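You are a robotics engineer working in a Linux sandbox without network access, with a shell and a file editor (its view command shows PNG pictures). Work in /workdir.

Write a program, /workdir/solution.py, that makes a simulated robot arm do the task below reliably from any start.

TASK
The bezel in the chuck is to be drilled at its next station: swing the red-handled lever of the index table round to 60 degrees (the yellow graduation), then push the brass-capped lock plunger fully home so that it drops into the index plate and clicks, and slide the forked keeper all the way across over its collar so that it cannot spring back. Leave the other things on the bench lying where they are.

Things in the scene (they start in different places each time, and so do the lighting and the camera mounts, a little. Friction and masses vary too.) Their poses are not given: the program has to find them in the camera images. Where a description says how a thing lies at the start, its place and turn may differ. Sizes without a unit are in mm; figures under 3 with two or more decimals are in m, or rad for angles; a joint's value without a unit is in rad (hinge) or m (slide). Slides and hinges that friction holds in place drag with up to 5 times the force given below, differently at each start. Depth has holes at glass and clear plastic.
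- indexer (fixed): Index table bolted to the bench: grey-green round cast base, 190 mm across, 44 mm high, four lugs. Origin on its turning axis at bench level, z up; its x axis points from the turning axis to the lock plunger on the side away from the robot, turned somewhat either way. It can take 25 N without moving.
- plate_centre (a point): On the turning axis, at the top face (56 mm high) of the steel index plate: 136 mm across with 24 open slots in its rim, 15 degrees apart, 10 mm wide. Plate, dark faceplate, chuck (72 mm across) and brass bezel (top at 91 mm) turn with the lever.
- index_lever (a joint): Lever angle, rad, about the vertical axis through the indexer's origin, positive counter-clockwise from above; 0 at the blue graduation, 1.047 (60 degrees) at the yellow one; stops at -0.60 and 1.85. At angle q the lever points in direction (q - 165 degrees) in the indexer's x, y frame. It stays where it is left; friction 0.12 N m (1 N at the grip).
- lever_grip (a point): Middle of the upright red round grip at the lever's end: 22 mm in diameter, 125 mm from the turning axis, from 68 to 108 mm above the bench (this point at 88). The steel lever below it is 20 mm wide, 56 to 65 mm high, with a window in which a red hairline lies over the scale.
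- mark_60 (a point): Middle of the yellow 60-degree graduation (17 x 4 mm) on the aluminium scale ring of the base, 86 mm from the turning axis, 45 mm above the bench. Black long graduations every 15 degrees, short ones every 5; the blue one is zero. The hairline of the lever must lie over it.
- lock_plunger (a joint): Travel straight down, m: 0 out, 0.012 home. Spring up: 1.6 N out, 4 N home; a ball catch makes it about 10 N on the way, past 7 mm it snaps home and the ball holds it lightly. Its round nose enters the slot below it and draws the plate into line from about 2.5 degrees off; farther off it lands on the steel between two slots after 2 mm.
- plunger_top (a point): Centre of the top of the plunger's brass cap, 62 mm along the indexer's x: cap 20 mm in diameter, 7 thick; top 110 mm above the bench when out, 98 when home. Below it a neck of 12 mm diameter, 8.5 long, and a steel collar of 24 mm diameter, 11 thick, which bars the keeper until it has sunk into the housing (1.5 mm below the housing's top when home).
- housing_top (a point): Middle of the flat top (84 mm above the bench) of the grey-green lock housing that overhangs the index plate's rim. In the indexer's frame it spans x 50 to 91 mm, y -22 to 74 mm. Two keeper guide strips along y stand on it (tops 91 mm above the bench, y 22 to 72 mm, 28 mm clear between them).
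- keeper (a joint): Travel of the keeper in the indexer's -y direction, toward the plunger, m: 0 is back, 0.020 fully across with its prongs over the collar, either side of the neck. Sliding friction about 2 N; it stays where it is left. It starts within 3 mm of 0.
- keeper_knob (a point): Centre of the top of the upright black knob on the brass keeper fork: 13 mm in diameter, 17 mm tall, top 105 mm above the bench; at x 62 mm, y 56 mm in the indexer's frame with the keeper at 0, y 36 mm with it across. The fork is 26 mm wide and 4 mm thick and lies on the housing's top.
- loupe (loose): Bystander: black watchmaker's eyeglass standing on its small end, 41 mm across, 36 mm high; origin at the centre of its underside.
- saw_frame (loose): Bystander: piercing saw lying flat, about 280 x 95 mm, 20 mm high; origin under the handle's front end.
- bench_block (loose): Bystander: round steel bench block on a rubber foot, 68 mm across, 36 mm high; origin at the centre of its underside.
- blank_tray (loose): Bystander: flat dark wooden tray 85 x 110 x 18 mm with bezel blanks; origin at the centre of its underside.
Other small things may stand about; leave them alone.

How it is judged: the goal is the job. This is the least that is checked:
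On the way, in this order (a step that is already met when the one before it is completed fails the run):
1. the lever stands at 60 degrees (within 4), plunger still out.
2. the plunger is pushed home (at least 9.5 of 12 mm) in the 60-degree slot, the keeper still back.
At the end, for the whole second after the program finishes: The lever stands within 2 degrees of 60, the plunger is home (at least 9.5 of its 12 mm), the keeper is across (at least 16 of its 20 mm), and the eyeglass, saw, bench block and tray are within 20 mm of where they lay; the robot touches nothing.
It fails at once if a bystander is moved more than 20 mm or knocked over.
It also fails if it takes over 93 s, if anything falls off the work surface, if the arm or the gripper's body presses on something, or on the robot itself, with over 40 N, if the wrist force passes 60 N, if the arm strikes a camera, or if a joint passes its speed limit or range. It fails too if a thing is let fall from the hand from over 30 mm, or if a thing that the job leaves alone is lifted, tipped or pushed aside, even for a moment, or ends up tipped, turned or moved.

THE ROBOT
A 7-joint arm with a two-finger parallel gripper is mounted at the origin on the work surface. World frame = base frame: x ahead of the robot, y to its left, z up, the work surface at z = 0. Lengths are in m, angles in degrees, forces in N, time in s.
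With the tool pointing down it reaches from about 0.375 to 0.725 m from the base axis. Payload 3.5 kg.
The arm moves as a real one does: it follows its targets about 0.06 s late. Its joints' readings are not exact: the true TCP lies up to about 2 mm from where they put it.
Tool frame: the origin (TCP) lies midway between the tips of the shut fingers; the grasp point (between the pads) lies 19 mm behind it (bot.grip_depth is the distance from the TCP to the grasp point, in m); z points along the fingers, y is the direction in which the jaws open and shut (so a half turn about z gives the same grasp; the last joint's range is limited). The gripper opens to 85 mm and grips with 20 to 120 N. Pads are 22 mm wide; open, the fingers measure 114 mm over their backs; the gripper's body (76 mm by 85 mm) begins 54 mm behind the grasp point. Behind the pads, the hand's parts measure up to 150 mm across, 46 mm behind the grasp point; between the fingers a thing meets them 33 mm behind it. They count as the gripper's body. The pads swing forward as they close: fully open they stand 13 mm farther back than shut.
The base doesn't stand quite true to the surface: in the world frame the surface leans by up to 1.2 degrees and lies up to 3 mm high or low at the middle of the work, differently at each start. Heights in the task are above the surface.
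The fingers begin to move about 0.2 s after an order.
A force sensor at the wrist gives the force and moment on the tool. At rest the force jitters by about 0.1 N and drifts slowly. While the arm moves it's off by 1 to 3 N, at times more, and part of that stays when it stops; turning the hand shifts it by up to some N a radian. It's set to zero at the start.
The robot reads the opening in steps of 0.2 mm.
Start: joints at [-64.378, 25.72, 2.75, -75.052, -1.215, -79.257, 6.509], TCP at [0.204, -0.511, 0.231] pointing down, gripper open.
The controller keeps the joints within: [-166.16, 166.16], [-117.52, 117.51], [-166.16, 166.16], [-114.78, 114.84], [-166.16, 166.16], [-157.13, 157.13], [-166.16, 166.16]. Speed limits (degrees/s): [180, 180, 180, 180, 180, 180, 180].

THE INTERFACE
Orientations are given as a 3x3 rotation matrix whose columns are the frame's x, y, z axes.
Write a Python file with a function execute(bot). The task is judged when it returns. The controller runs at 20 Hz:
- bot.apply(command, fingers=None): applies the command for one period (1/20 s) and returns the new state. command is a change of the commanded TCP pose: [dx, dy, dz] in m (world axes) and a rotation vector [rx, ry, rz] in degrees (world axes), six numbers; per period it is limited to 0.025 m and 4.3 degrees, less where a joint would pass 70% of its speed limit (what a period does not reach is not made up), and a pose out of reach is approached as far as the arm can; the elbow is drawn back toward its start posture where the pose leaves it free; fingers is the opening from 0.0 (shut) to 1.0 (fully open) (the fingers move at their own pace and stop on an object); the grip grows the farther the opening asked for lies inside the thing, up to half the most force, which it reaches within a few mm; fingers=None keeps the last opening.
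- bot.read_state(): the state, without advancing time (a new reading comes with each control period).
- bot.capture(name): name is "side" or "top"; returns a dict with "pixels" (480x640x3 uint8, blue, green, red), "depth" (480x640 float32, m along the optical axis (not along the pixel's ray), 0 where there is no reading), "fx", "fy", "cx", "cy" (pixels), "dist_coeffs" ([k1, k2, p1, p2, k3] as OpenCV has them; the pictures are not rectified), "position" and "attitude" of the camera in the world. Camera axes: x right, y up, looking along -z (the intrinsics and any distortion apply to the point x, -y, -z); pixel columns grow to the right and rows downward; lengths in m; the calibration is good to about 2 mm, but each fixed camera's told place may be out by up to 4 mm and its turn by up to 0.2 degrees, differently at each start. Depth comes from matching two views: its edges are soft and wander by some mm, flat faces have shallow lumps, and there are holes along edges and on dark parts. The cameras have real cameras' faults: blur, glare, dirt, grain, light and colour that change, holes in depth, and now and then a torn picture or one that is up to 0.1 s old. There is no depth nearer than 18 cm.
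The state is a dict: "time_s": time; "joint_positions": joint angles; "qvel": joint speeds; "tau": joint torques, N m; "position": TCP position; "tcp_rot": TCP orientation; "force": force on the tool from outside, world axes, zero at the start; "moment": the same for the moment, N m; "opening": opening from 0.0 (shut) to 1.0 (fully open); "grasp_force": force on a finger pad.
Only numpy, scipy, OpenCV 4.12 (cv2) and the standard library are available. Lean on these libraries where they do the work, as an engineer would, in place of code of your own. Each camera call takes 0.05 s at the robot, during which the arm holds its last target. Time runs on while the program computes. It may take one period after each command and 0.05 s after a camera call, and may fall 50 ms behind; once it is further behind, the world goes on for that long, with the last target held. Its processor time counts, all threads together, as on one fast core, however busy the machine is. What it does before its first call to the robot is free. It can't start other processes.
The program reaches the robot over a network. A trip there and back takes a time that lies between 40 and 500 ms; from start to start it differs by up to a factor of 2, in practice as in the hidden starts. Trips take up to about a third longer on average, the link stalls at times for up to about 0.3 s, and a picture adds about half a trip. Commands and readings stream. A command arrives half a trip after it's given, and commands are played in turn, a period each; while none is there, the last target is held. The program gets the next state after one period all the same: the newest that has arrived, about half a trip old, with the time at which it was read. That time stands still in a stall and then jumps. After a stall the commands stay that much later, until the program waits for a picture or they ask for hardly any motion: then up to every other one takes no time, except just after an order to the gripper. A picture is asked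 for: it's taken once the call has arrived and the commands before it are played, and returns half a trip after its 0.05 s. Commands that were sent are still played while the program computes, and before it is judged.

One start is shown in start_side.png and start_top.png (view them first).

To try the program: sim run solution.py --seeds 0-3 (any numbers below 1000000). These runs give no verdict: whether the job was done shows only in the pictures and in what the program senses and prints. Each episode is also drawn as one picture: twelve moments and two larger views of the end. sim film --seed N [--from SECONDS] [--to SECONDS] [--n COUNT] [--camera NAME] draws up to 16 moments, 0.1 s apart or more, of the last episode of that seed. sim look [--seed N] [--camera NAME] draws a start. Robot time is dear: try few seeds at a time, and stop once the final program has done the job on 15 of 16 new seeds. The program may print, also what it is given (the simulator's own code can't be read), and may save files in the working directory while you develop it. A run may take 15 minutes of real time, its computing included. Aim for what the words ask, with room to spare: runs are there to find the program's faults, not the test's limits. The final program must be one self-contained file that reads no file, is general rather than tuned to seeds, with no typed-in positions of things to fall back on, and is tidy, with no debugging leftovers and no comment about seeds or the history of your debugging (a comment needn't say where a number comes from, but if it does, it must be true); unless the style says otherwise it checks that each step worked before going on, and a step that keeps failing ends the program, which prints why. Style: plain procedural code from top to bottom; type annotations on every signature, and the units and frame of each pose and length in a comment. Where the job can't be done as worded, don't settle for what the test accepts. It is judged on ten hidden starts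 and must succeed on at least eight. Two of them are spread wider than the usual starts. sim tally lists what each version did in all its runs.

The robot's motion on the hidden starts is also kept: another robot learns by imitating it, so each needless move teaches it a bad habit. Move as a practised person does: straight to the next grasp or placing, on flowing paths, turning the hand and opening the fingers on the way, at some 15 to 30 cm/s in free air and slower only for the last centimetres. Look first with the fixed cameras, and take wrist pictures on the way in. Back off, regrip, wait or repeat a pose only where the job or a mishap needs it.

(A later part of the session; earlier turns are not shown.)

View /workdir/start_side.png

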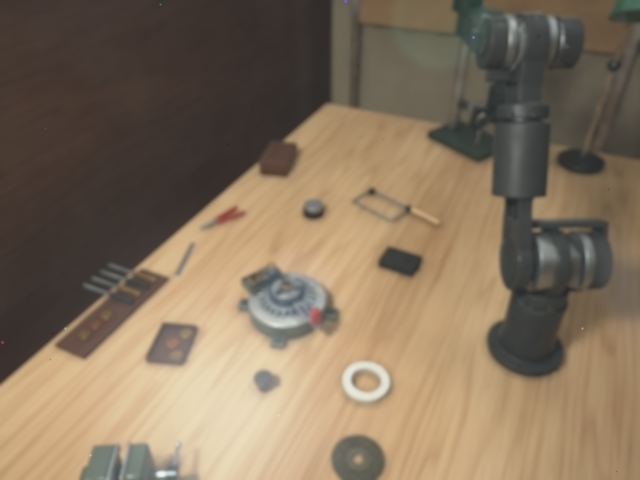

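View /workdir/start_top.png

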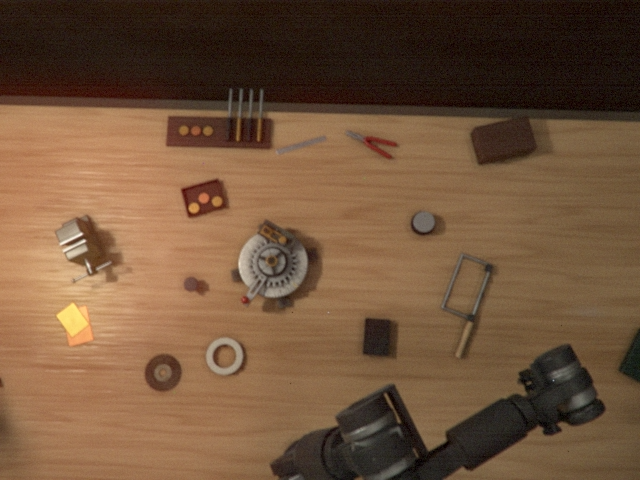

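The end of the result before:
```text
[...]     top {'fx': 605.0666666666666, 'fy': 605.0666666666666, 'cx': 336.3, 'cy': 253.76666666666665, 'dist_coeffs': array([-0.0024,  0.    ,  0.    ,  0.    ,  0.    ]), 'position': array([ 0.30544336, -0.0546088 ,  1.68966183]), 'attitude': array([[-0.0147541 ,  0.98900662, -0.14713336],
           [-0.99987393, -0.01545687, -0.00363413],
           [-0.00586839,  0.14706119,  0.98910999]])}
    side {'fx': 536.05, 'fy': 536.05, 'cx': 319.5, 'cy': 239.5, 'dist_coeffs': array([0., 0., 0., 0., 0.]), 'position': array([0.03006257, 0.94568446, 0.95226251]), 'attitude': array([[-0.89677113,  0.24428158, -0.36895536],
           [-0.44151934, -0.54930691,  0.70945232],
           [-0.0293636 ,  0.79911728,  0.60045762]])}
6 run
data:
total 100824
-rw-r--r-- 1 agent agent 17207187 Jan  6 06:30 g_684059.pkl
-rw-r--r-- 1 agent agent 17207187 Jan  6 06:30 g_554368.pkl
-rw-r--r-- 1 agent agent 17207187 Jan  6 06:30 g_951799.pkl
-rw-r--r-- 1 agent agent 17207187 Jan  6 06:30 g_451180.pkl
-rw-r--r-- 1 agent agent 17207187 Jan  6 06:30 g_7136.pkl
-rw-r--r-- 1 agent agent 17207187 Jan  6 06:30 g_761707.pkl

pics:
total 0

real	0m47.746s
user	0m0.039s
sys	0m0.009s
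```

```bash
cd /workdir; i=0; for f in $(ls -tr data/g_*); do mv $f data/s$i.pkl; i=$((i+1)); done
cat > v.py <<'E'
import pickle,numpy as np,cv2
def proj(c,P):
    p=(np.atleast_2d(P)-c['position'])@c['attitude']; x=p[:,0]/-p[:,2]; y=p[:,1]/p[:,2]
    k=1+c['dist_coeffs'][0]*(x*x+y*y)
    return np.c_[c['fx']*x*k+c['cx'],c['fy']*y*k+c['cy']]
def cloud(c):
    v,u=np.mgrid[:480,:640]; x=(u-c['cx'])/c['fx']; y=(v-c['cy'])/c['fy']; d=c['depth']
    return np.stack([x*d,-y*d,-d],-1)@c['attitude'].T+c['position']
if __name__=='__main__':
  rows=[];full=[]
  for s in range(6):
    st,o=pickle.load(open(f'data/s{s}.pkl','rb'))
    print(o[0][1]['position'])
    c=o[0][1];P=cloud(c)
    full.append(c['pixels'])
    m=((P[...,2]>.04)&(P[...,2]<.12)&(c['depth']>0)&(P[...,0]>.3)&(P[...,0]<.8)&(abs(P[...,1])<.35)).astype(np.uint8)
    n,l,stt,ce=cv2.connectedComponentsWithStats(m);k=1+stt[1:,4].argmax();ctr=P[l==k].mean(0);print(ctr)
    row=[]
    for n,c in o[:2]:
        u,v=proj(c,ctr)[0].astype(int)
        row.append(cv2.resize(c['pixels'][v-55:v+55,u-55:u+55],None,fx=4.4,fy=4.4,interpolation=cv2.INTER_CUBIC))
        z=cloud(c)[...,2][v-55:v+55,u-55:u+55]
        im=cv2.applyColorMap(np.clip((z+.01)/.13*255,0,255).astype(np.uint8),cv2.COLORMAP_TURBO);im[c['depth'][v-55:v+55,u-55:u+55]==0]=0
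        row.append(cv2.resize(im,None,fx=4.4,fy=4.4,interpolation=cv2.INTER_NEAREST))
    rows.append(np.hstack(row))
  cv2.imwrite('pics/a.png',np.vstack(rows[:3]));cv2.imwrite('pics/b.png',np.vstack(rows[3:]))
  cv2.imwrite('pics/c.png',np.vstack([np.hstack(full[:3]),np.hstack(full[3:])]))
E
python3 v.py; ls . pics
```

View /workdir/pics/a.png

View /workdir/pics/b.png

View /workdir/pics/c.png

```text
[ 0.29958952 -0.0437576   1.70082608]
[0.56933624 0.00314775 0.06459519]
[ 0.28508706 -0.04685801  1.6962729 ]
[ 0.62018321 -0.00178757  0.0629412 ]
[ 0.31151646 -0.06656634  1.67901434]
[ 0.62183097 -0.00218436  0.06782436]
[ 0.32408395 -0.03619264  1.70288479]
[0.58199716 0.04506029 0.06799722]
[ 0.30544336 -0.0546088   1.68966183]
[ 0.63438584 -0.05483174  0.06712526]
[ 0.31660037 -0.04485006  1.70919556]
[0.59562154 0.10808006 0.0645032 ]
.:
data
grab.py
pics
start_side.png
start_top.png
v.py

pics:
a.png
b.png
c.png
```

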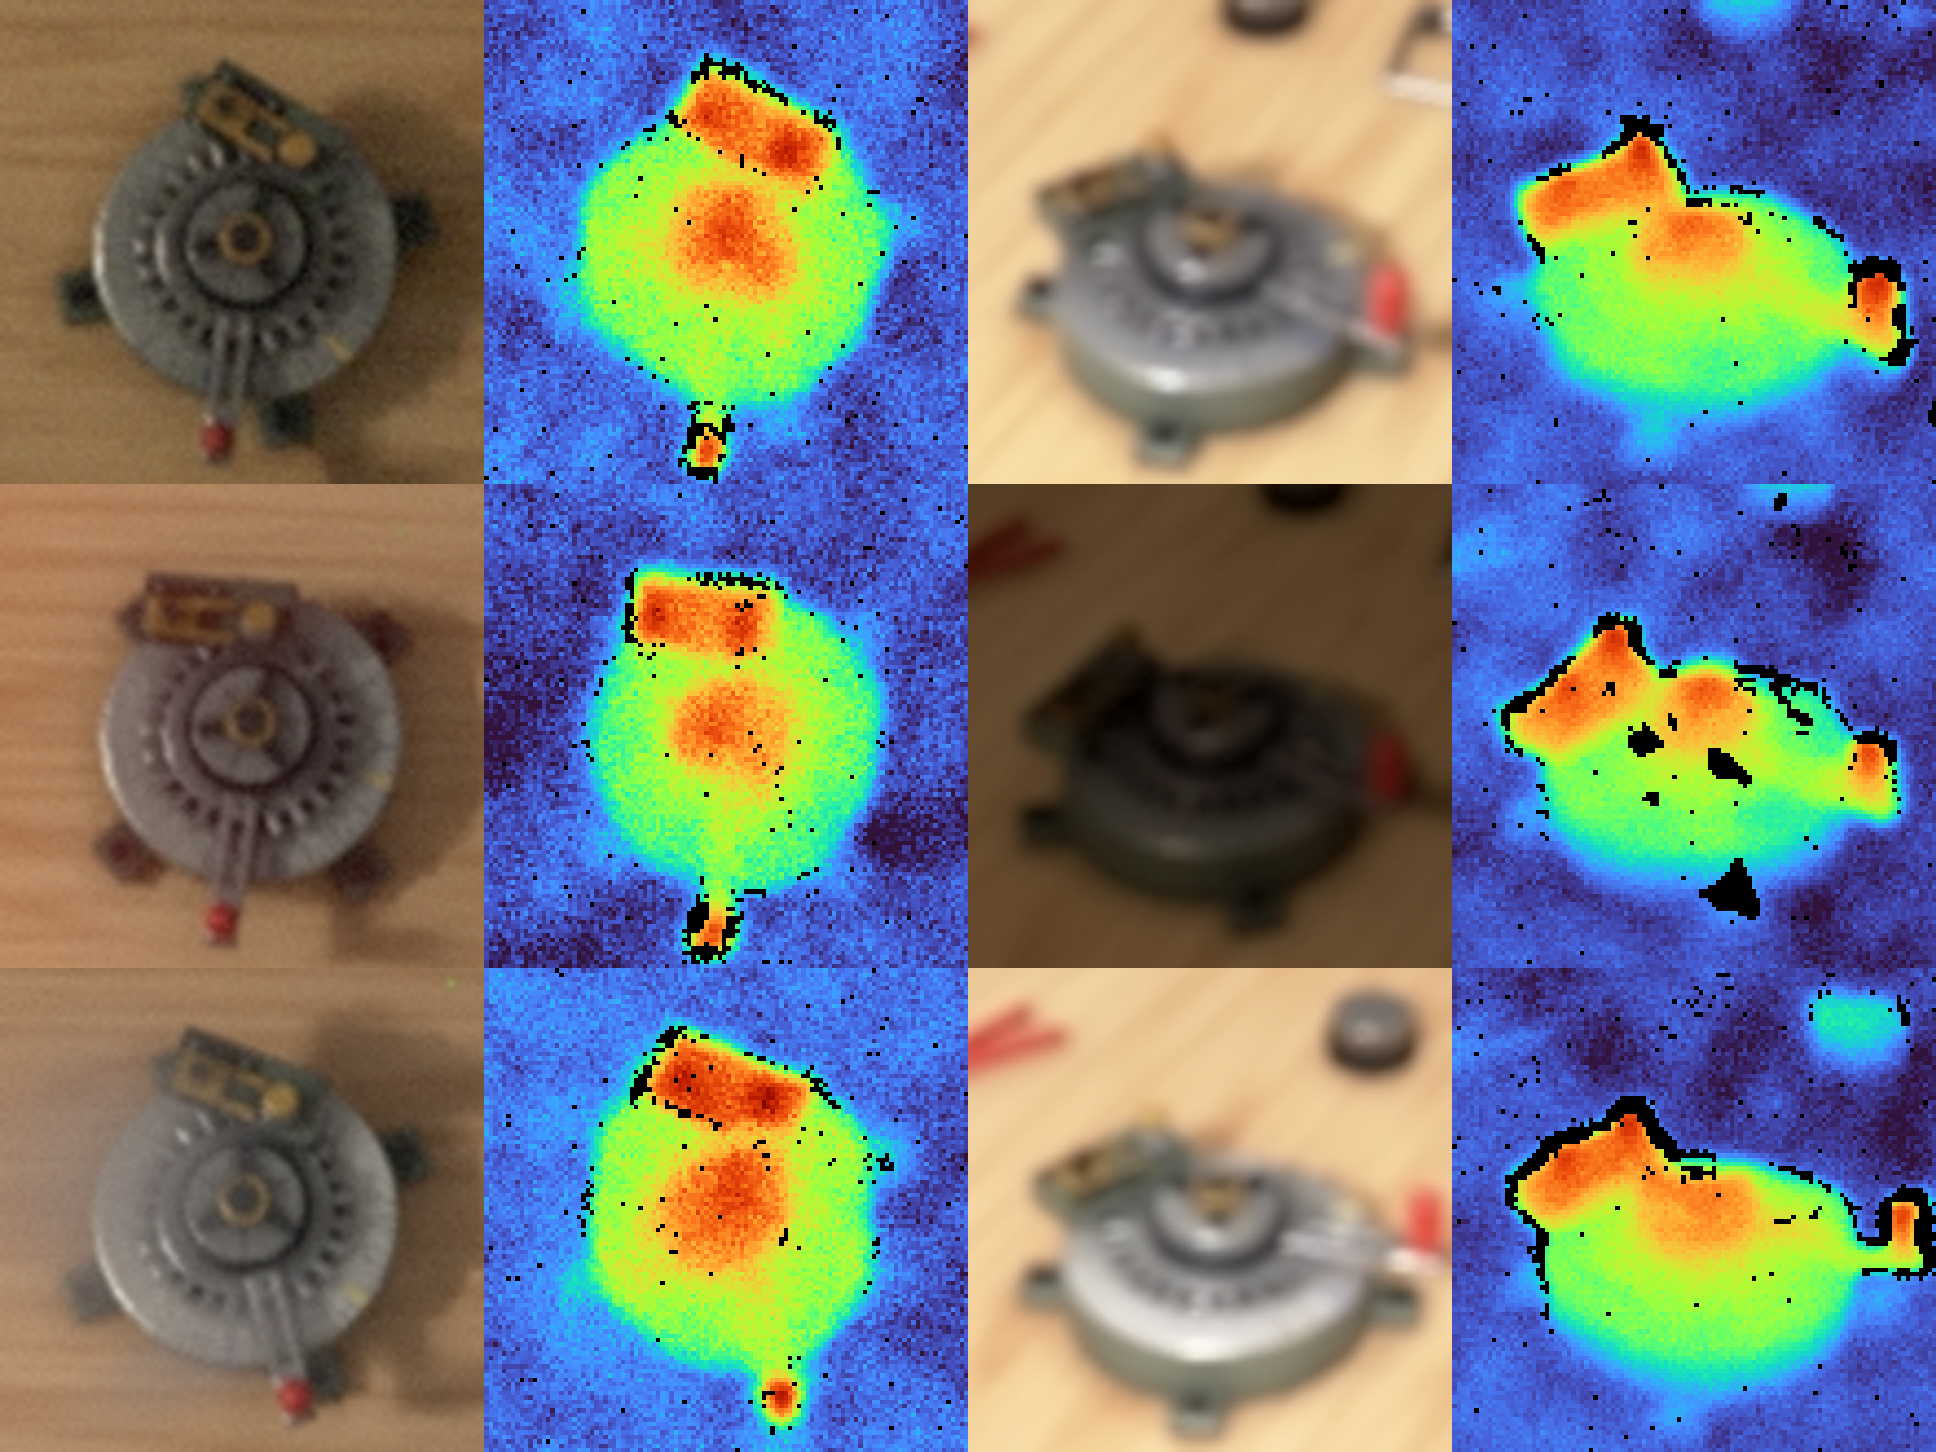

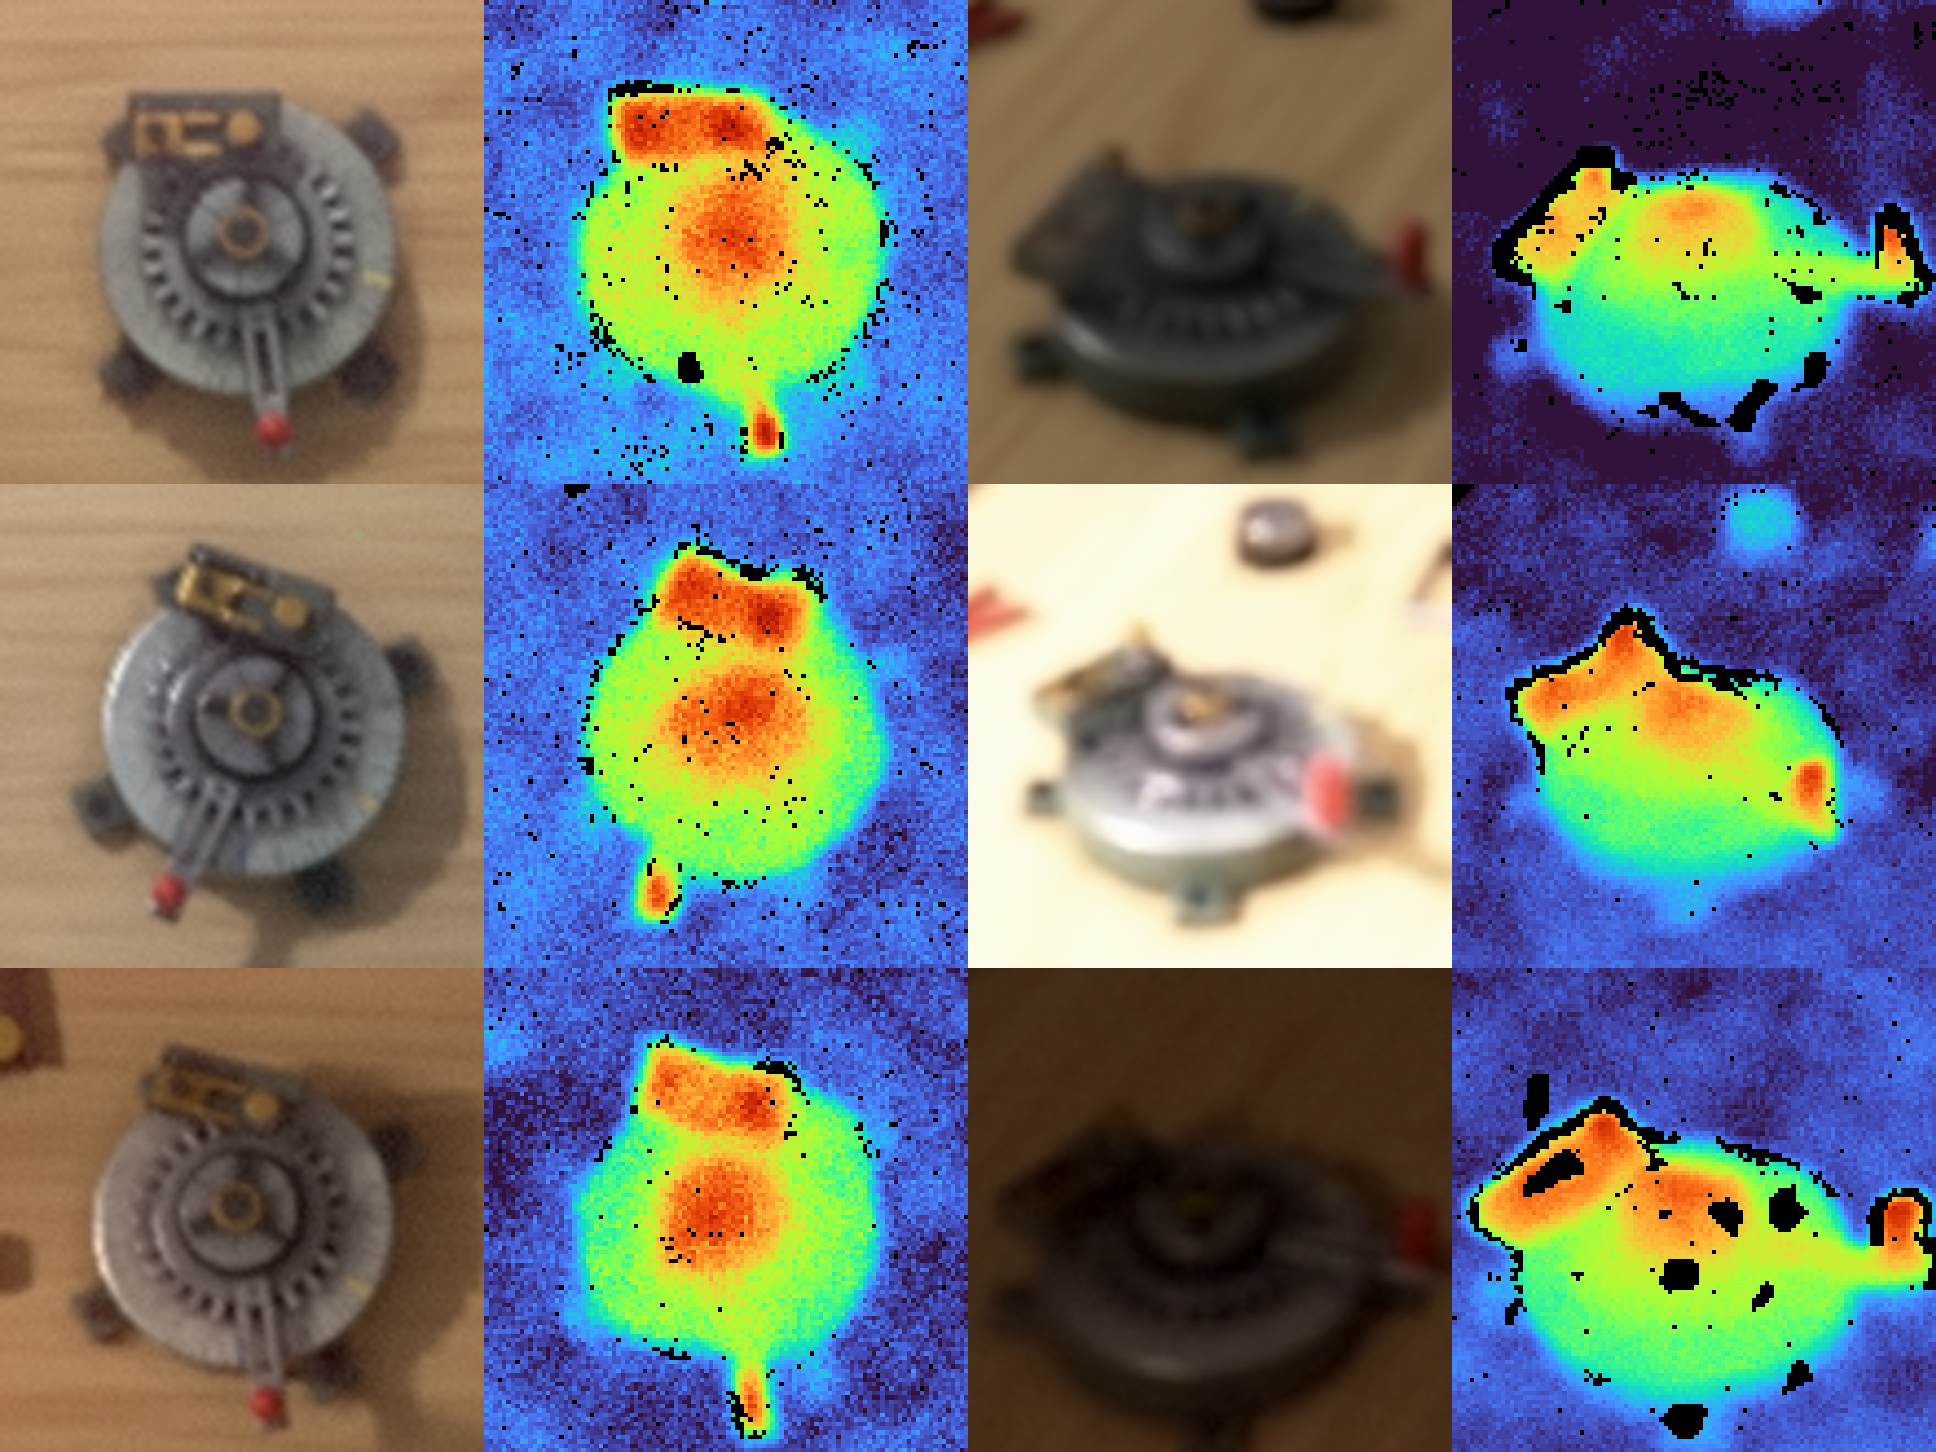

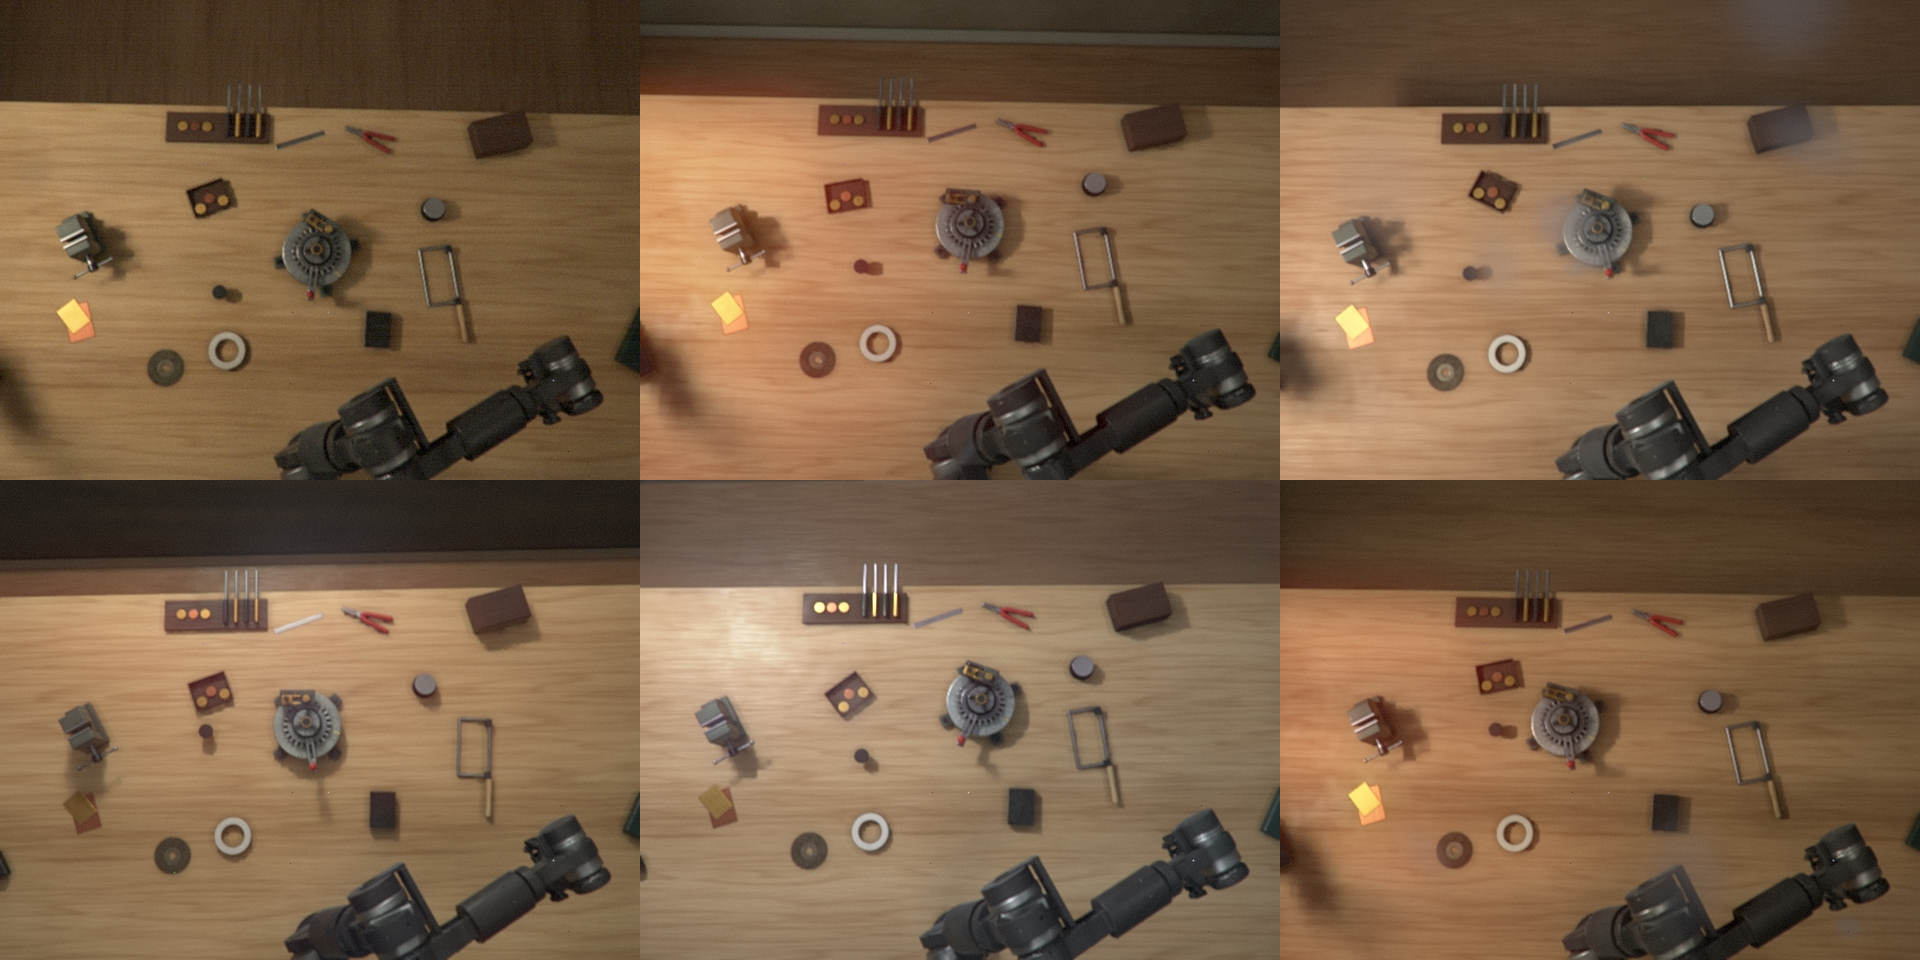

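```bash
cd /workdir; cat > v2.py <<'E'
from v import *
from scipy.optimize import least_squares
rows=[]
for s in range(6):
    st,o=pickle.load(open(f'data/s{s}.pkl','rb'))
    for n,c in o[:4]:
        P=cloud(c)[::4,::4].reshape(-1,3);P=P[(abs(P[:,2])<.03)&(P[:,0]>.25)&(P[:,0]<.85)&(abs(P[:,1])<.5)]
        A=np.c_[P[:,0]-.55,P[:,1],np.ones(len(P))]
        r=least_squares(lambda w:A@w-P[:,2],np.zeros(3),loss='cauchy',f_scale=.004)
        print(s,n,np.degrees(r.x[:2]).round(2),(r.x[2]*1e3).round(1),np.std(r.fun).round(4))
    c=o[0][1];P=cloud(c)
    m=((P[...,2]>.04)&(P[...,2]<.12)&(c['depth']>0)&(P[...,0]>.3)&(P[...,0]<.8)&(abs(P[...,1])<.35)).astype(np.uint8)
    n,l,stt,ce=cv2.connectedComponentsWithStats(m);k=1+stt[1:,4].argmax();ctr=P[l==k].mean(0)
    u,v=proj(c,ctr)[0].astype(int)
    ims=[cc['pixels'][v-50:v+55,u-50:u+50].astype(np.float32) for n,cc in o[::2]]
    print([np.round(cv2.phaseCorrelate(ims[0][...,1].copy(),i[...,1].copy())[0],2) for i in ims[1:]],[i.mean((0,1)).round() for i in ims])
    if s in(0,1,4):
      a=np.mean(ims,0);L=np.log(a+10)
      ye=(L[...,1]+L[...,2])/2-L[...,0];re=L[...,2]-L[...,1]
      g=lambda x:np.dstack([np.clip((x-np.percentile(x,1))/(x.max()-np.percentile(x,1))*255,0,255)]*3)
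      rows.append(np.hstack([cv2.resize(np.clip(x,0,255).astype(np.uint8),None,fx=6,fy=6,interpolation=cv2.INTER_CUBIC) for x in(a*1.5,g(ye),g(re))]))
cv2.imwrite('pics/a.png',np.vstack(rows))
E
python3 v2.py
```

View /workdir/pics/a.png

```text
0 top [0.47 0.82] 5.0 0.0064
0 side [0.43 0.81] 1.9 0.0054
0 top [0.33 0.83] 5.4 0.0064
0 side [0.4  0.81] 2.2 0.0052
[array([0.03, 0.08]), array([-0.01,  0.06]), array([0.04, 0.03])] [array([ 58.,  81., 100.], dtype=float32), array([ 59.,  84., 103.], dtype=float32), array([ 57.,  81., 100.], dtype=float32), array([ 60.,  85., 104.], dtype=float32)]
1 top [0.98 0.19] 0.2 0.0068
1 side [1.17 0.04] -1.2 0.0053
1 top [1.02 0.15] 0.9 0.0066
1 side [1.17 0.08] -1.4 0.0052
[array([ 0.03, -0.01]), array([-0.02,  0.01]), array([ 0.01, -0.02])] [array([ 72.,  94., 125.], dtype=float32), array([ 72.,  94., 125.], dtype=float32), array([ 71.,  93., 124.], dtype=float32), array([ 71.,  93., 124.], dtype=float32)]
2 top [-0.15  0.73] 8.4 0.0059
2 side [-0.3   0.72] 3.1 0.0049
2 top [-0.04  0.79] 8.8 0.0058
2 side [-0.18  0.76] 3.4 0.005
[array([-0.01,  0.02]), array([-0.06, -0.04]), array([-0.01, -0.04])] [array([ 87., 105., 124.], dtype=float32), array([ 86., 104., 123.], dtype=float32), array([ 85., 103., 122.], dtype=float32), array([ 86., 104., 123.], dtype=float32)]
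3 top [-1.11  0.19] 9.8 0.0059
3 side [-1.02 -0.1 ] -8.6 0.0064
3 top [-1.2   0.16] 10.1 0.0057
3 side [-1.11 -0.17] -8.6 0.0057
[array([0.04, 0.04]), array([-0.02, -0.01]), array([-0.01, -0.03])] [array([ 94., 115., 138.], dtype=float32), array([ 93., 114., 137.], dtype=float32), array([ 93., 114., 137.], dtype=float32), array([ 93., 114., 137.], dtype=float32)]
4 top [-0.13  0.95] 6.2 0.0063
4 side [-0.06  1.01] 1.3 0.0053
4 top [-0.06  1.07] 6.2 0.0065
4 side [0.05 1.03] 1.5 0.0051
[array([-0.03,  0.01]), array([-0.01, -0.02]), array([-0.01, -0.04])] [array([ 98., 113., 129.], dtype=float32), array([ 98., 113., 129.], dtype=float32), array([ 98., 114., 130.], dtype=float32), array([ 98., 113., 129.], dtype=float32)]
5 top [-0.83 -0.27] 2.9 0.0064
5 side [-0.74 -0.09] 2.3 0.005
5 top [-1.06 -0.24] 3.1 0.0064
5 side [-0.83 -0.11] 2.3 0.0049
[array([ 0.03, -0.01]), array([ 0.01, -0.01]), array([-0.  , -0.06])] [array([ 66.,  89., 118.], dtype=float32), array([ 66.,  89., 118.], dtype=float32), array([ 68.,  91., 120.], dtype=float32), array([ 66.,  89., 118.], dtype=float32)]
```

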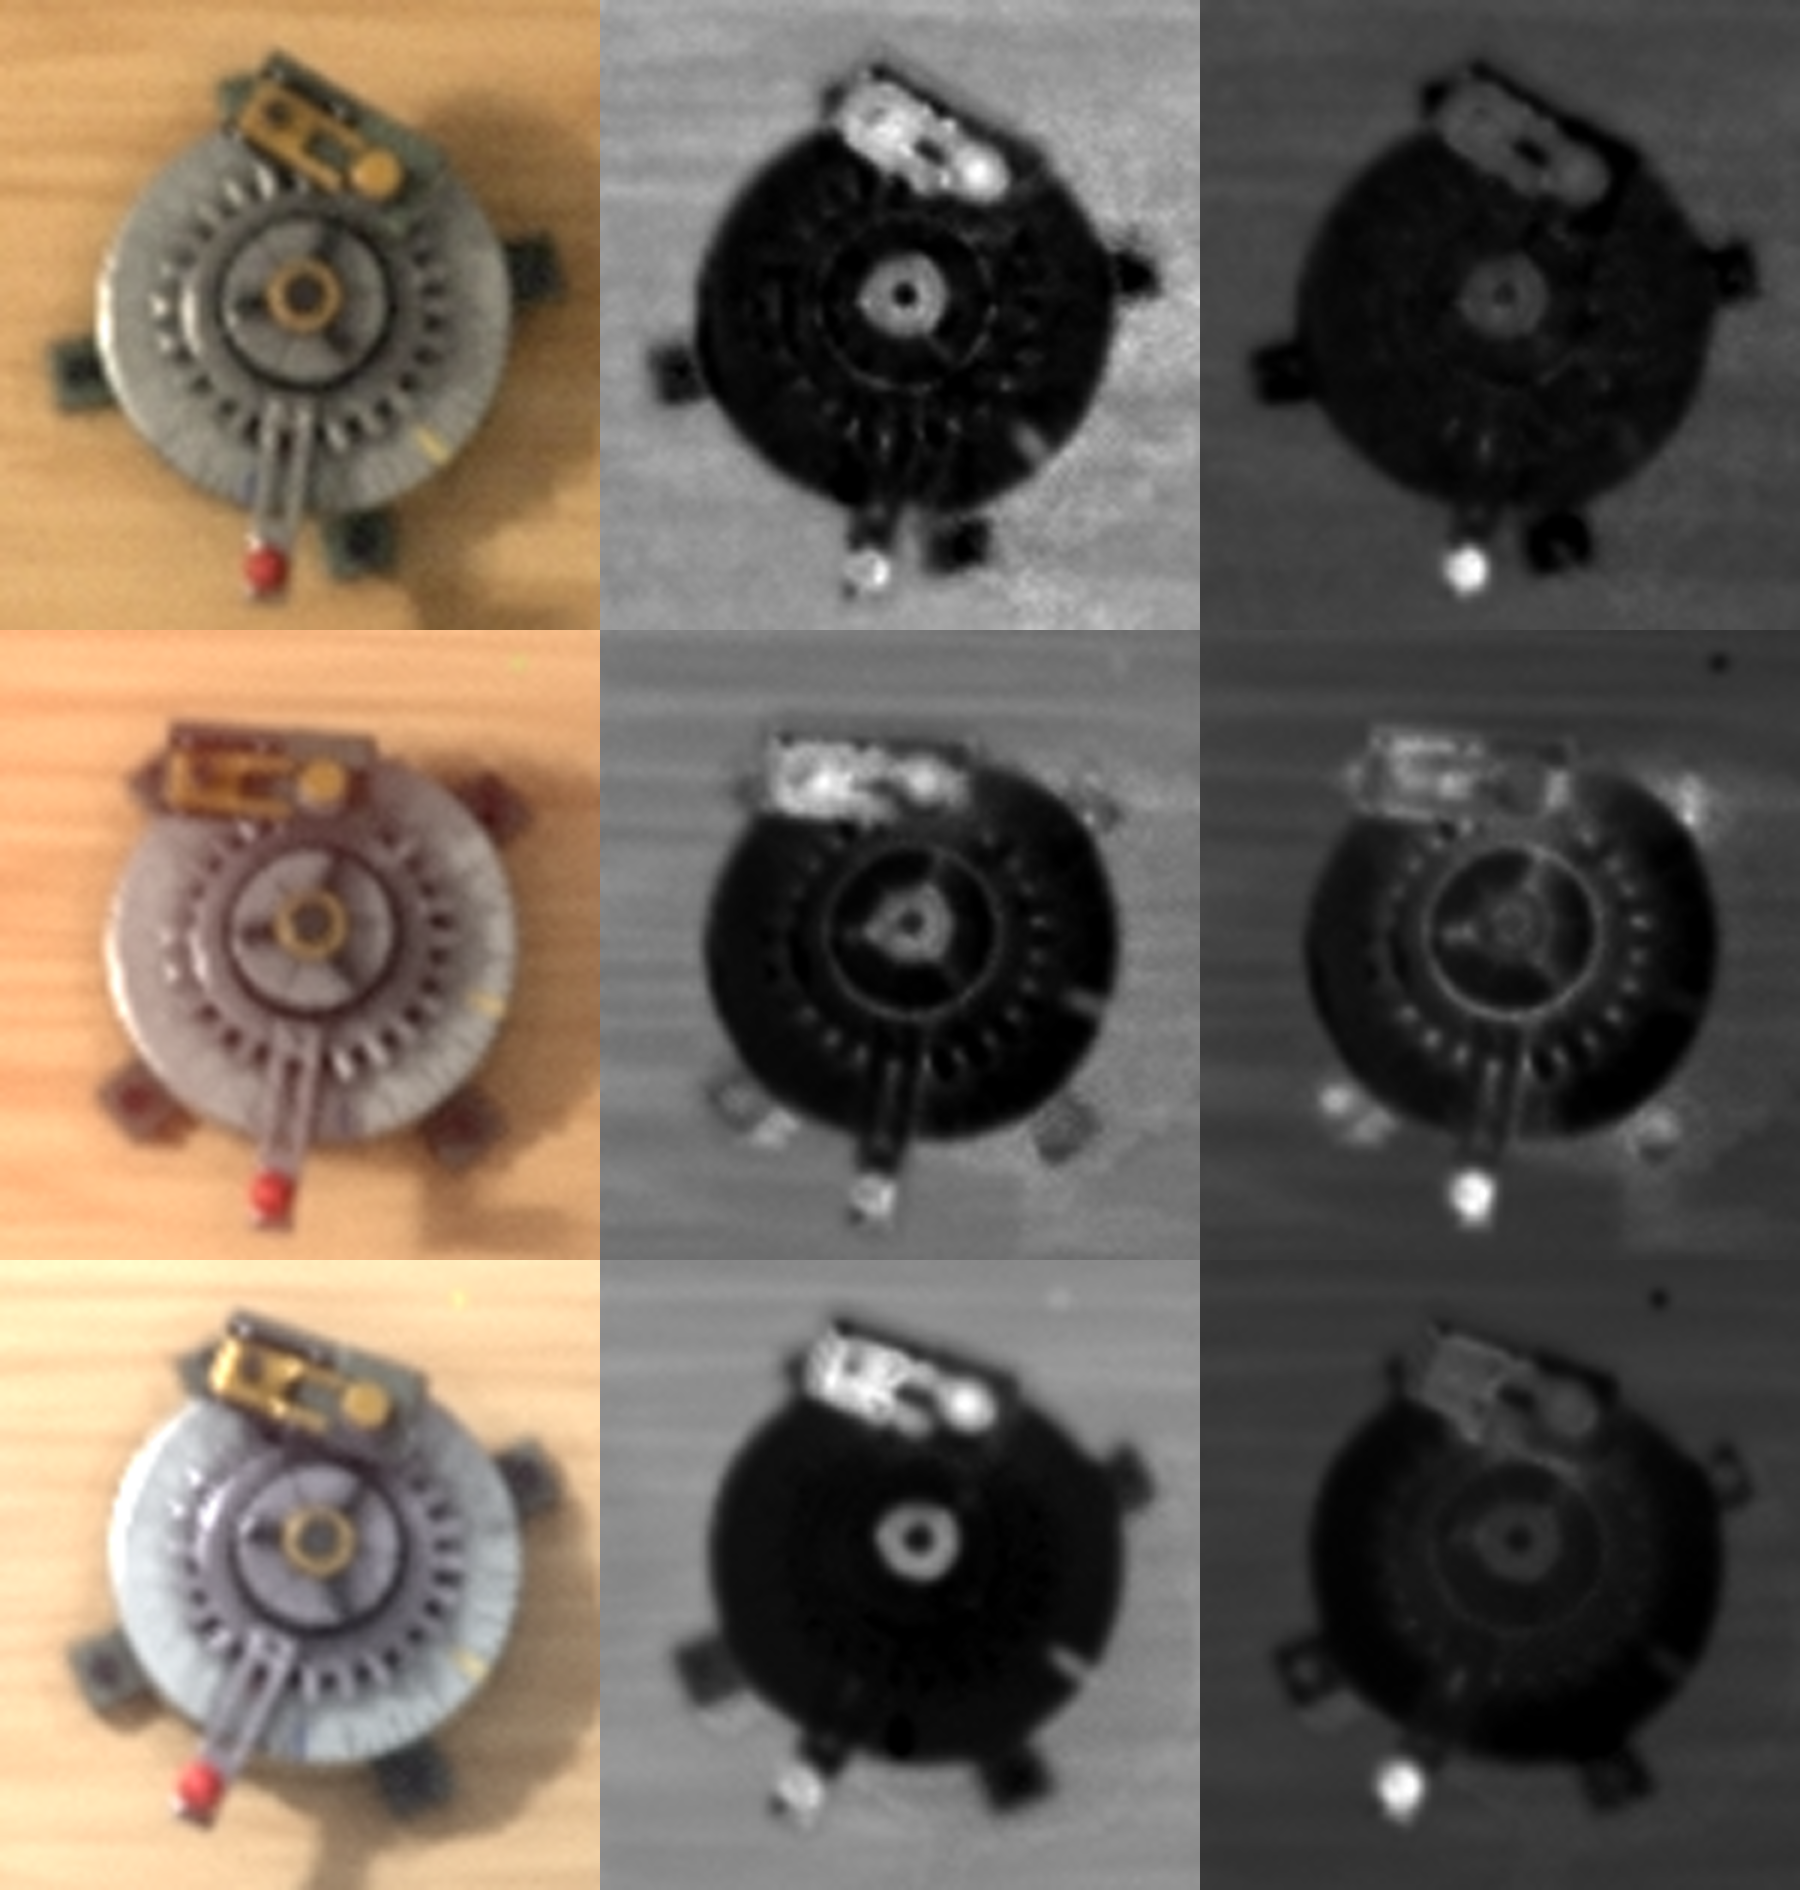

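```bash
cd /workdir; cat > vis.py <<'E'
import cv2
import numpy as np
from scipy import ndimage
from scipy.optimize import least_squares
from scipy.spatial.transform import Rotation

BEZEL = np.array([0.0, 0.0, 0.089])
CAP = np.array([0.062, 0.0, 0.108])
LEVER_RADIUS=0.125
GOAL=np.radians(60-165)
CELL=0.0005
WORK_MIDDLE=np.array([0.55,0.0])

def turn(a): return Rotation.from_rotvec([0,0,a]).as_matrix()
def polar(r,a,z): return np.array([r*np.cos(a),r*np.sin(a),z])
def to_pixels(shot, points):
    local=(points.reshape(-1,3)-shot['position'])@shot['attitude']*[1,-1,-1]
    K=np.array([[shot['fx'],0,shot['cx']],[0,shot['fy'],shot['cy']],[0,0,1]])
    px=cv2.projectPoints(local,np.zeros(3),np.zeros(3),K,shot['dist_coeffs'])[0]
    return px.reshape(*points.shape[:-1],2).astype(np.float32)
def cloud(shot):
    v,u=np.mgrid[:480:2,:640:2]
    d=shot['depth'][v,u]; ok=d>0
    K=np.array([[shot['fx'],0,shot['cx']],[0,shot['fy'],shot['cy']],[0,0,1]])
    xy=cv2.undistortPoints(np.c_[u[ok],v[ok]].astype(float)[:,None],K,shot['dist_coeffs'])[:,0]
    return (np.c_[xy,np.ones(len(xy))]*d[ok,None]*[1,-1,-1])@shot['attitude'].T+shot['position']
def coarse(shot):
    P=cloud(shot); r=np.hypot(P[:,0],P[:,1])
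    P=P[(r>.3)&(r<.9)&(P[:,0]>.2)&(P[:,2]>-.04)&(P[:,2]<.14)]
    flat=P[P[:,2]<.035][::5]
    A=np.c_[flat[:,:2]-WORK_MIDDLE,np.ones(len(flat))]
    w=least_squares(lambda w:A@w-flat[:,2],np.zeros(3),loss='cauchy',f_scale=.005).x
    h=P[:,2]-(P[:,:2]-WORK_MIDDLE)@w[:2]-w[2]
    from scipy.spatial import cKDTree
    raised=P[h>.03,:2]
    cnt=cKDTree(raised).query_ball_point(raised[::4],.095,return_length=True)
    c=raised[::4][cnt.argmax()]
    for _ in range(3): c=raised[np.linalg.norm(raised-c,axis=1)<.105].mean(0)
    d=P[:,:2]-c; r=np.linalg.norm(d,axis=1)
    hs=d[(h>.072)&(r>.05)&(r<.1)]
    m=np.median(hs,0)
    yaw=np.arctan2(m[1],m[0])-np.arctan2(.022,.07)
    n=np.r_[-w[:2],1];n/=np.linalg.norm(n)
    tilt=Rotation.align_vectors([n],[[0,0,1]])[0].as_matrix()
    return np.r_[c,(c-WORK_MIDDLE)@w[:2]],tilt@turn(yaw),cnt.max()
def grid(half):
    n=round(half/CELL); return np.meshgrid(*[np.arange(-n,n+1)*CELL]*2)
def spot(shot,img,origin,axes,guess,mask,search):
    half=(len(mask)//2)*CELL+search
    x,y=grid(half)
    corners=np.array([[-half,-half,0],[half,-half,0],[half,half,0],[-half,half,0]])
    n=len(x)-1
    H=cv2.getPerspectiveTransform(np.float32([[0,0],[n,0],[n,n],[0,n]]),to_pixels(shot,origin+(guess+corners)@axes.T))
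    patch=cv2.warpPerspective(img,H,x.shape,flags=cv2.INTER_CUBIC|cv2.WARP_INVERSE_MAP)
    t=cv2.GaussianBlur(mask.astype(np.float32),(0,0),.0025/CELL)
    sc=cv2.matchTemplate(patch,t,cv2.TM_CCOEFF_NORMED)
    _,best,_,at=cv2.minMaxLoc(sc)
    return guess+np.r_[np.array(at)*CELL-search,0],best,patch
def locate(shot,verbose=True):
    o,R,cnt=coarse(shot)
    b,g,r=cv2.split(shot['pixels'].astype(np.float32))
    yellow=(r+g)/2-b; red=r-g
    o0,R0=o.copy(),R.copy()
    x,y=grid(.022);rr=np.hypot(x,y)
    bez,s1,p1=spot(shot,yellow,o,R,BEZEL,(rr>.009)&(rr<.015),.02)
    o=o+R@(bez-BEZEL)
    x,y=grid(.016);rr=np.hypot(x,y)
    capm=(rr<.010)|((y>.013)&(abs(x)>.007)&(abs(x)<.013))
    cap,s2,p2=spot(shot,yellow,o,R,CAP,capm,.014)
    R=R@turn(np.arctan2(cap[1],cap[0]))
    x,y=grid(.008)
    mk,s3,p3=spot(shot,yellow,o,R@turn(GOAL),np.array([.083,0,.045]),abs(y)<.002,.006)
    # mark: angle only
    an=np.radians(np.arange(-8,8.01,.1))
    pts=np.array([[polar(q,GOAL+a,.045) for q in np.linspace(.078,.089,8)] for a in an])
    px=to_pixels(shot,o+pts@R.T)
    prof=cv2.remap(yellow,px,None,cv2.INTER_CUBIC).mean(1)
    prof=-ndimage.gaussian_filter1d(prof,15,order=2,mode='nearest')
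    ma=np.degrees(an[prof.argmax()])
    an=np.radians(np.arange(-35,106,1.)-165)
    px=to_pixels(shot,o+np.array([[polar(.125,a,.092) for a in an]])@R.T)
    a=an[cv2.remap(cv2.GaussianBlur(red,(0,0),2),px,None,cv2.INTER_LINEAR).argmax()]
    x,y=grid(.018)
    gr,s4,p4=spot(shot,red,o,R,polar(.125,a,.092),np.hypot(x,y)<.011,.008)
    if verbose: print('n',cnt,'do',((o-o0)*1e3).round(1),'dyaw %.1f'%np.degrees(np.arctan2(cap[1],cap[0])),'o',(o*1e3).round(1),'yaw %.2f'%np.degrees(np.arctan2(R[1,0],R[0,0])),'capr %.1f mark %.1f gripr %.1f q %.1f'%(np.hypot(*cap[:2])*1e3,ma,np.hypot(*gr[:2])*1e3,(np.degrees(np.arctan2(gr[1],gr[0]))+165+180)%360-180),np.round([s1,s2,s4],2))
    return o,R,gr,(p1,p2,p4)
if __name__=='__main__':
    import pickle,time
    rows=[]
    for s in range(6):
        st,sh=pickle.load(open(f'data/s{s}.pkl','rb'))
        for n,c in sh[::2]:
            t=time.time();o,R,gr,ps=locate(c);t=time.time()-t
        rows.append(np.vstack([cv2.resize(cv2.normalize(p,None,0,255,cv2.NORM_MINMAX),(250,250)) for p in ps]))
        for n,c in sh[1:4:2]:
            b,g,r=cv2.split(c['pixels'].astype(np.float32))
            G=o+R@np.r_[gr[:2],.088]
            u,v=to_pixels(c,G[None])[0]
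            red=cv2.GaussianBlur((r-g)-(g-b)*1.0,(0,0),2); u0,v0=int(u)-15,int(v)-15
            p=red[v0:v0+31,u0:u0+31];w=np.clip(p-(p.max()+np.median(p))/2,0,None);cv,cu=ndimage.center_of_mass(w)
            dist=np.linalg.norm(G-c['position'])
            print('   side diff mm',np.round(np.array([cu+u0-u,cv+v0-v])*dist/c['fx']*1e3,1),p.max()-np.median(p),t)
    cv2.imwrite('pics/a.png',np.hstack(rows))
E
python3 vis.py
```

View /workdir/pics/a.png

```text
n 878 do [2.1 2.8 0.1] dyaw -1.4 o [5.702e+02 5.300e+00 2.000e-01] yaw -30.37 capr 61.5 mark -0.5 gripr 125.5 q 7.9 [0.93 0.96 0.9 ]
n 878 do [2.8 1.9 0. ] dyaw -1.8 o [5.696e+02 5.400e+00 2.000e-01] yaw -30.77 capr 62.0 mark 0.2 gripr 124.9 q 8.5 [0.92 0.96 0.89]
n 870 do [1.6 0.8 0. ] dyaw -0.9 o [5.699e+02 4.900e+00 2.000e-01] yaw -30.42 capr 61.5 mark -0.6 gripr 125.5 q 7.9 [0.9  0.96 0.88]
n 868 do [3.7 1.4 0. ] dyaw -0.9 o [5.702e+02 5.600e+00 2.000e-01] yaw -30.85 capr 62.0 mark 0.2 gripr 125.3 q 8.7 [0.92 0.96 0.89]
   side diff mm [-3.1  2.7] 104.241844 0.11865592002868652
   side diff mm [-3.1  2.6] 104.221275 0.11865592002868652
n 833 do [ 3.5 -0.5  0.1] dyaw -4.2 o [621.7  -4.4   1.3] yaw -3.78 capr 62.2 mark 0.4 gripr 125.4 q -18.3 [0.93 0.96 0.95]
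n 871 do [ 3.5 -1.1  0.1] dyaw -2.7 o [621.4  -4.5   1.3] yaw -3.75 capr 62.6 mark 0.4 gripr 124.9 q -18.5 [0.93 0.96 0.96]
n 852 do [ 5.5 -0.5  0.1] dyaw -3.2 o [621.5  -4.6   1.3] yaw -3.27 capr 62.6 mark -0.2 gripr 125.0 q -19.0 [0.93 0.96 0.96]
n 864 do [5.  0.5 0.1] dyaw -4.1 o [621.4  -4.2   1.3] yaw -3.93 capr 62.7 mark 0.7 gripr 125.0 q -18.2 [0.93 0.96 0.96]
   side diff mm [-1.5  2.5] 46.82374 0.1101064682006836
   side diff mm [-1.6  2.7] 46.714077 0.1101064682006836
n 875 do [1.7 2.7 0. ] dyaw -6.5 o [ 6.255e+02  8.000e-01 -2.000e-01] yaw -20.94 capr 61.9 mark -0.7 gripr 125.3 q 19.4 [0.9  0.97 0.93]
n 851 do [0.5 4.5 0.1] dyaw -7.8 o [ 6.254e+02  8.000e-01 -1.000e-01] yaw -20.48 capr 62.6 mark -1.0 gripr 125.0 q 19.0 [0.89 0.97 0.93]
n 871 do [3.3 2.8 0. ] dyaw -6.5 o [ 6.256e+02  6.000e-01 -2.000e-01] yaw -20.58 capr 61.9 mark -1.2 gripr 125.0 q 19.0 [0.9  0.97 0.93]
n 885 do [1.  1.2 0. ] dyaw -0.9 o [ 6.254e+02  4.000e-01 -1.000e-01] yaw -20.41 capr 62.0 mark -1.3 gripr 124.7 q 18.8 [0.89 0.96 0.93]
   side diff mm [5.6 3.7] 106.37114 0.1087338924407959
   side diff mm [5.6 3.7] 106.15293 0.1087338924407959
n 860 do [ 1.5 -0.5 -0. ] dyaw -0.5 o [586.6  44.6  -0.7] yaw -1.07 capr 62.5 mark -0.0 gripr 123.9 q -6.4 [0.95 0.96 0.96]
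n 845 do [ 2.9  1.2 -0.1] dyaw -4.6 o [586.9  44.9  -0.6] yaw -1.17 capr 62.2 mark -0.1 gripr 123.9 q -6.2 [0.95 0.97 0.96]
n 862 do [ 2.5 -0.  -0. ] dyaw -0.5 o [586.8  44.9  -0.6] yaw -1.04 capr 62.5 mark -0.1 gripr 123.9 q -6.4 [0.95 0.96 0.96]
n 858 do [ 2.5  0.1 -0.1] dyaw -2.3 o [586.5  44.9  -0.6] yaw -1.00 capr 62.5 mark -0.0 gripr 123.9 q -6.4 [0.95 0.96 0.96]
   side diff mm [ 0.  -3.4] 43.136757 0.06932449340820312
   side diff mm [ 0.  -3.5] 44.504295 0.06932449340820312
n 865 do [ 5.5 -2.5 -0. ] dyaw 0.0 o [640.6 -60.3  -1.1] yaw -20.11 capr 62.0 mark -0.3 gripr 124.3 q -21.3 [0.93 0.95 0.96]
n 833 do [ 4.2 -1.5 -0. ] dyaw -0.9 o [640.7 -59.9  -1.1] yaw -20.48 capr 62.0 mark 0.1 gripr 124.5 q -20.8 [0.93 0.95 0.96]
n 853 do [ 4.7 -0.  -0. ] dyaw -1.8 o [640.6 -59.9  -1. ] yaw -20.37 capr 62.0 mark 0.1 gripr 124.0 q -21.0 [0.93 0.95 0.96]
n 833 do [ 4.4 -1.  -0. ] dyaw -1.4 o [640.2 -60.2  -1.2] yaw -20.43 capr 62.0 mark 0.1 gripr 124.0 q -21.0 [0.93 0.95 0.96]
   side diff mm [-1.2  1.4] 89.78255 0.06243538856506348
   side diff mm [-1.   1.7] 90.21425 0.06243538856506348
n 856 do [-1.6  2.8  0. ] dyaw -5.0 o [594.2 111.7  -1.2] yaw -14.09 capr 62.7 mark -0.2 gripr 123.9 q 8.5 [0.92 0.97 0.95]
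n 867 do [ 0.3  1.5 -0. ] dyaw -2.8 o [594.4 111.9  -1.2] yaw -14.22 capr 62.1 mark -0.1 gripr 124.8 q 8.8 [0.93 0.96 0.95]
n 850 do [-0.   4.1 -0. ] dyaw -0.5 o [594.7 111.8  -1.1] yaw -13.99 capr 62.0 mark -0.5 gripr 124.9 q 8.5 [0.92 0.96 0.95]
n 852 do [ 0.9  1.9 -0. ] dyaw -2.3 o [594.8 111.7  -1.1] yaw -13.88 capr 62.1 mark -0.6 gripr 124.7 q 8.3 [0.91 0.96 0.95]
   side diff mm [-4.8  1.4] 36.93682 0.06664109230041504
   side diff mm [-4.6  1.3] 38.047333 0.06664109230041504
[ WARN:0@3.364] global loadsave.cpp:1063 imwrite_ Unsupported depth image for selected encoder is fallbacked to CV_8U.
```

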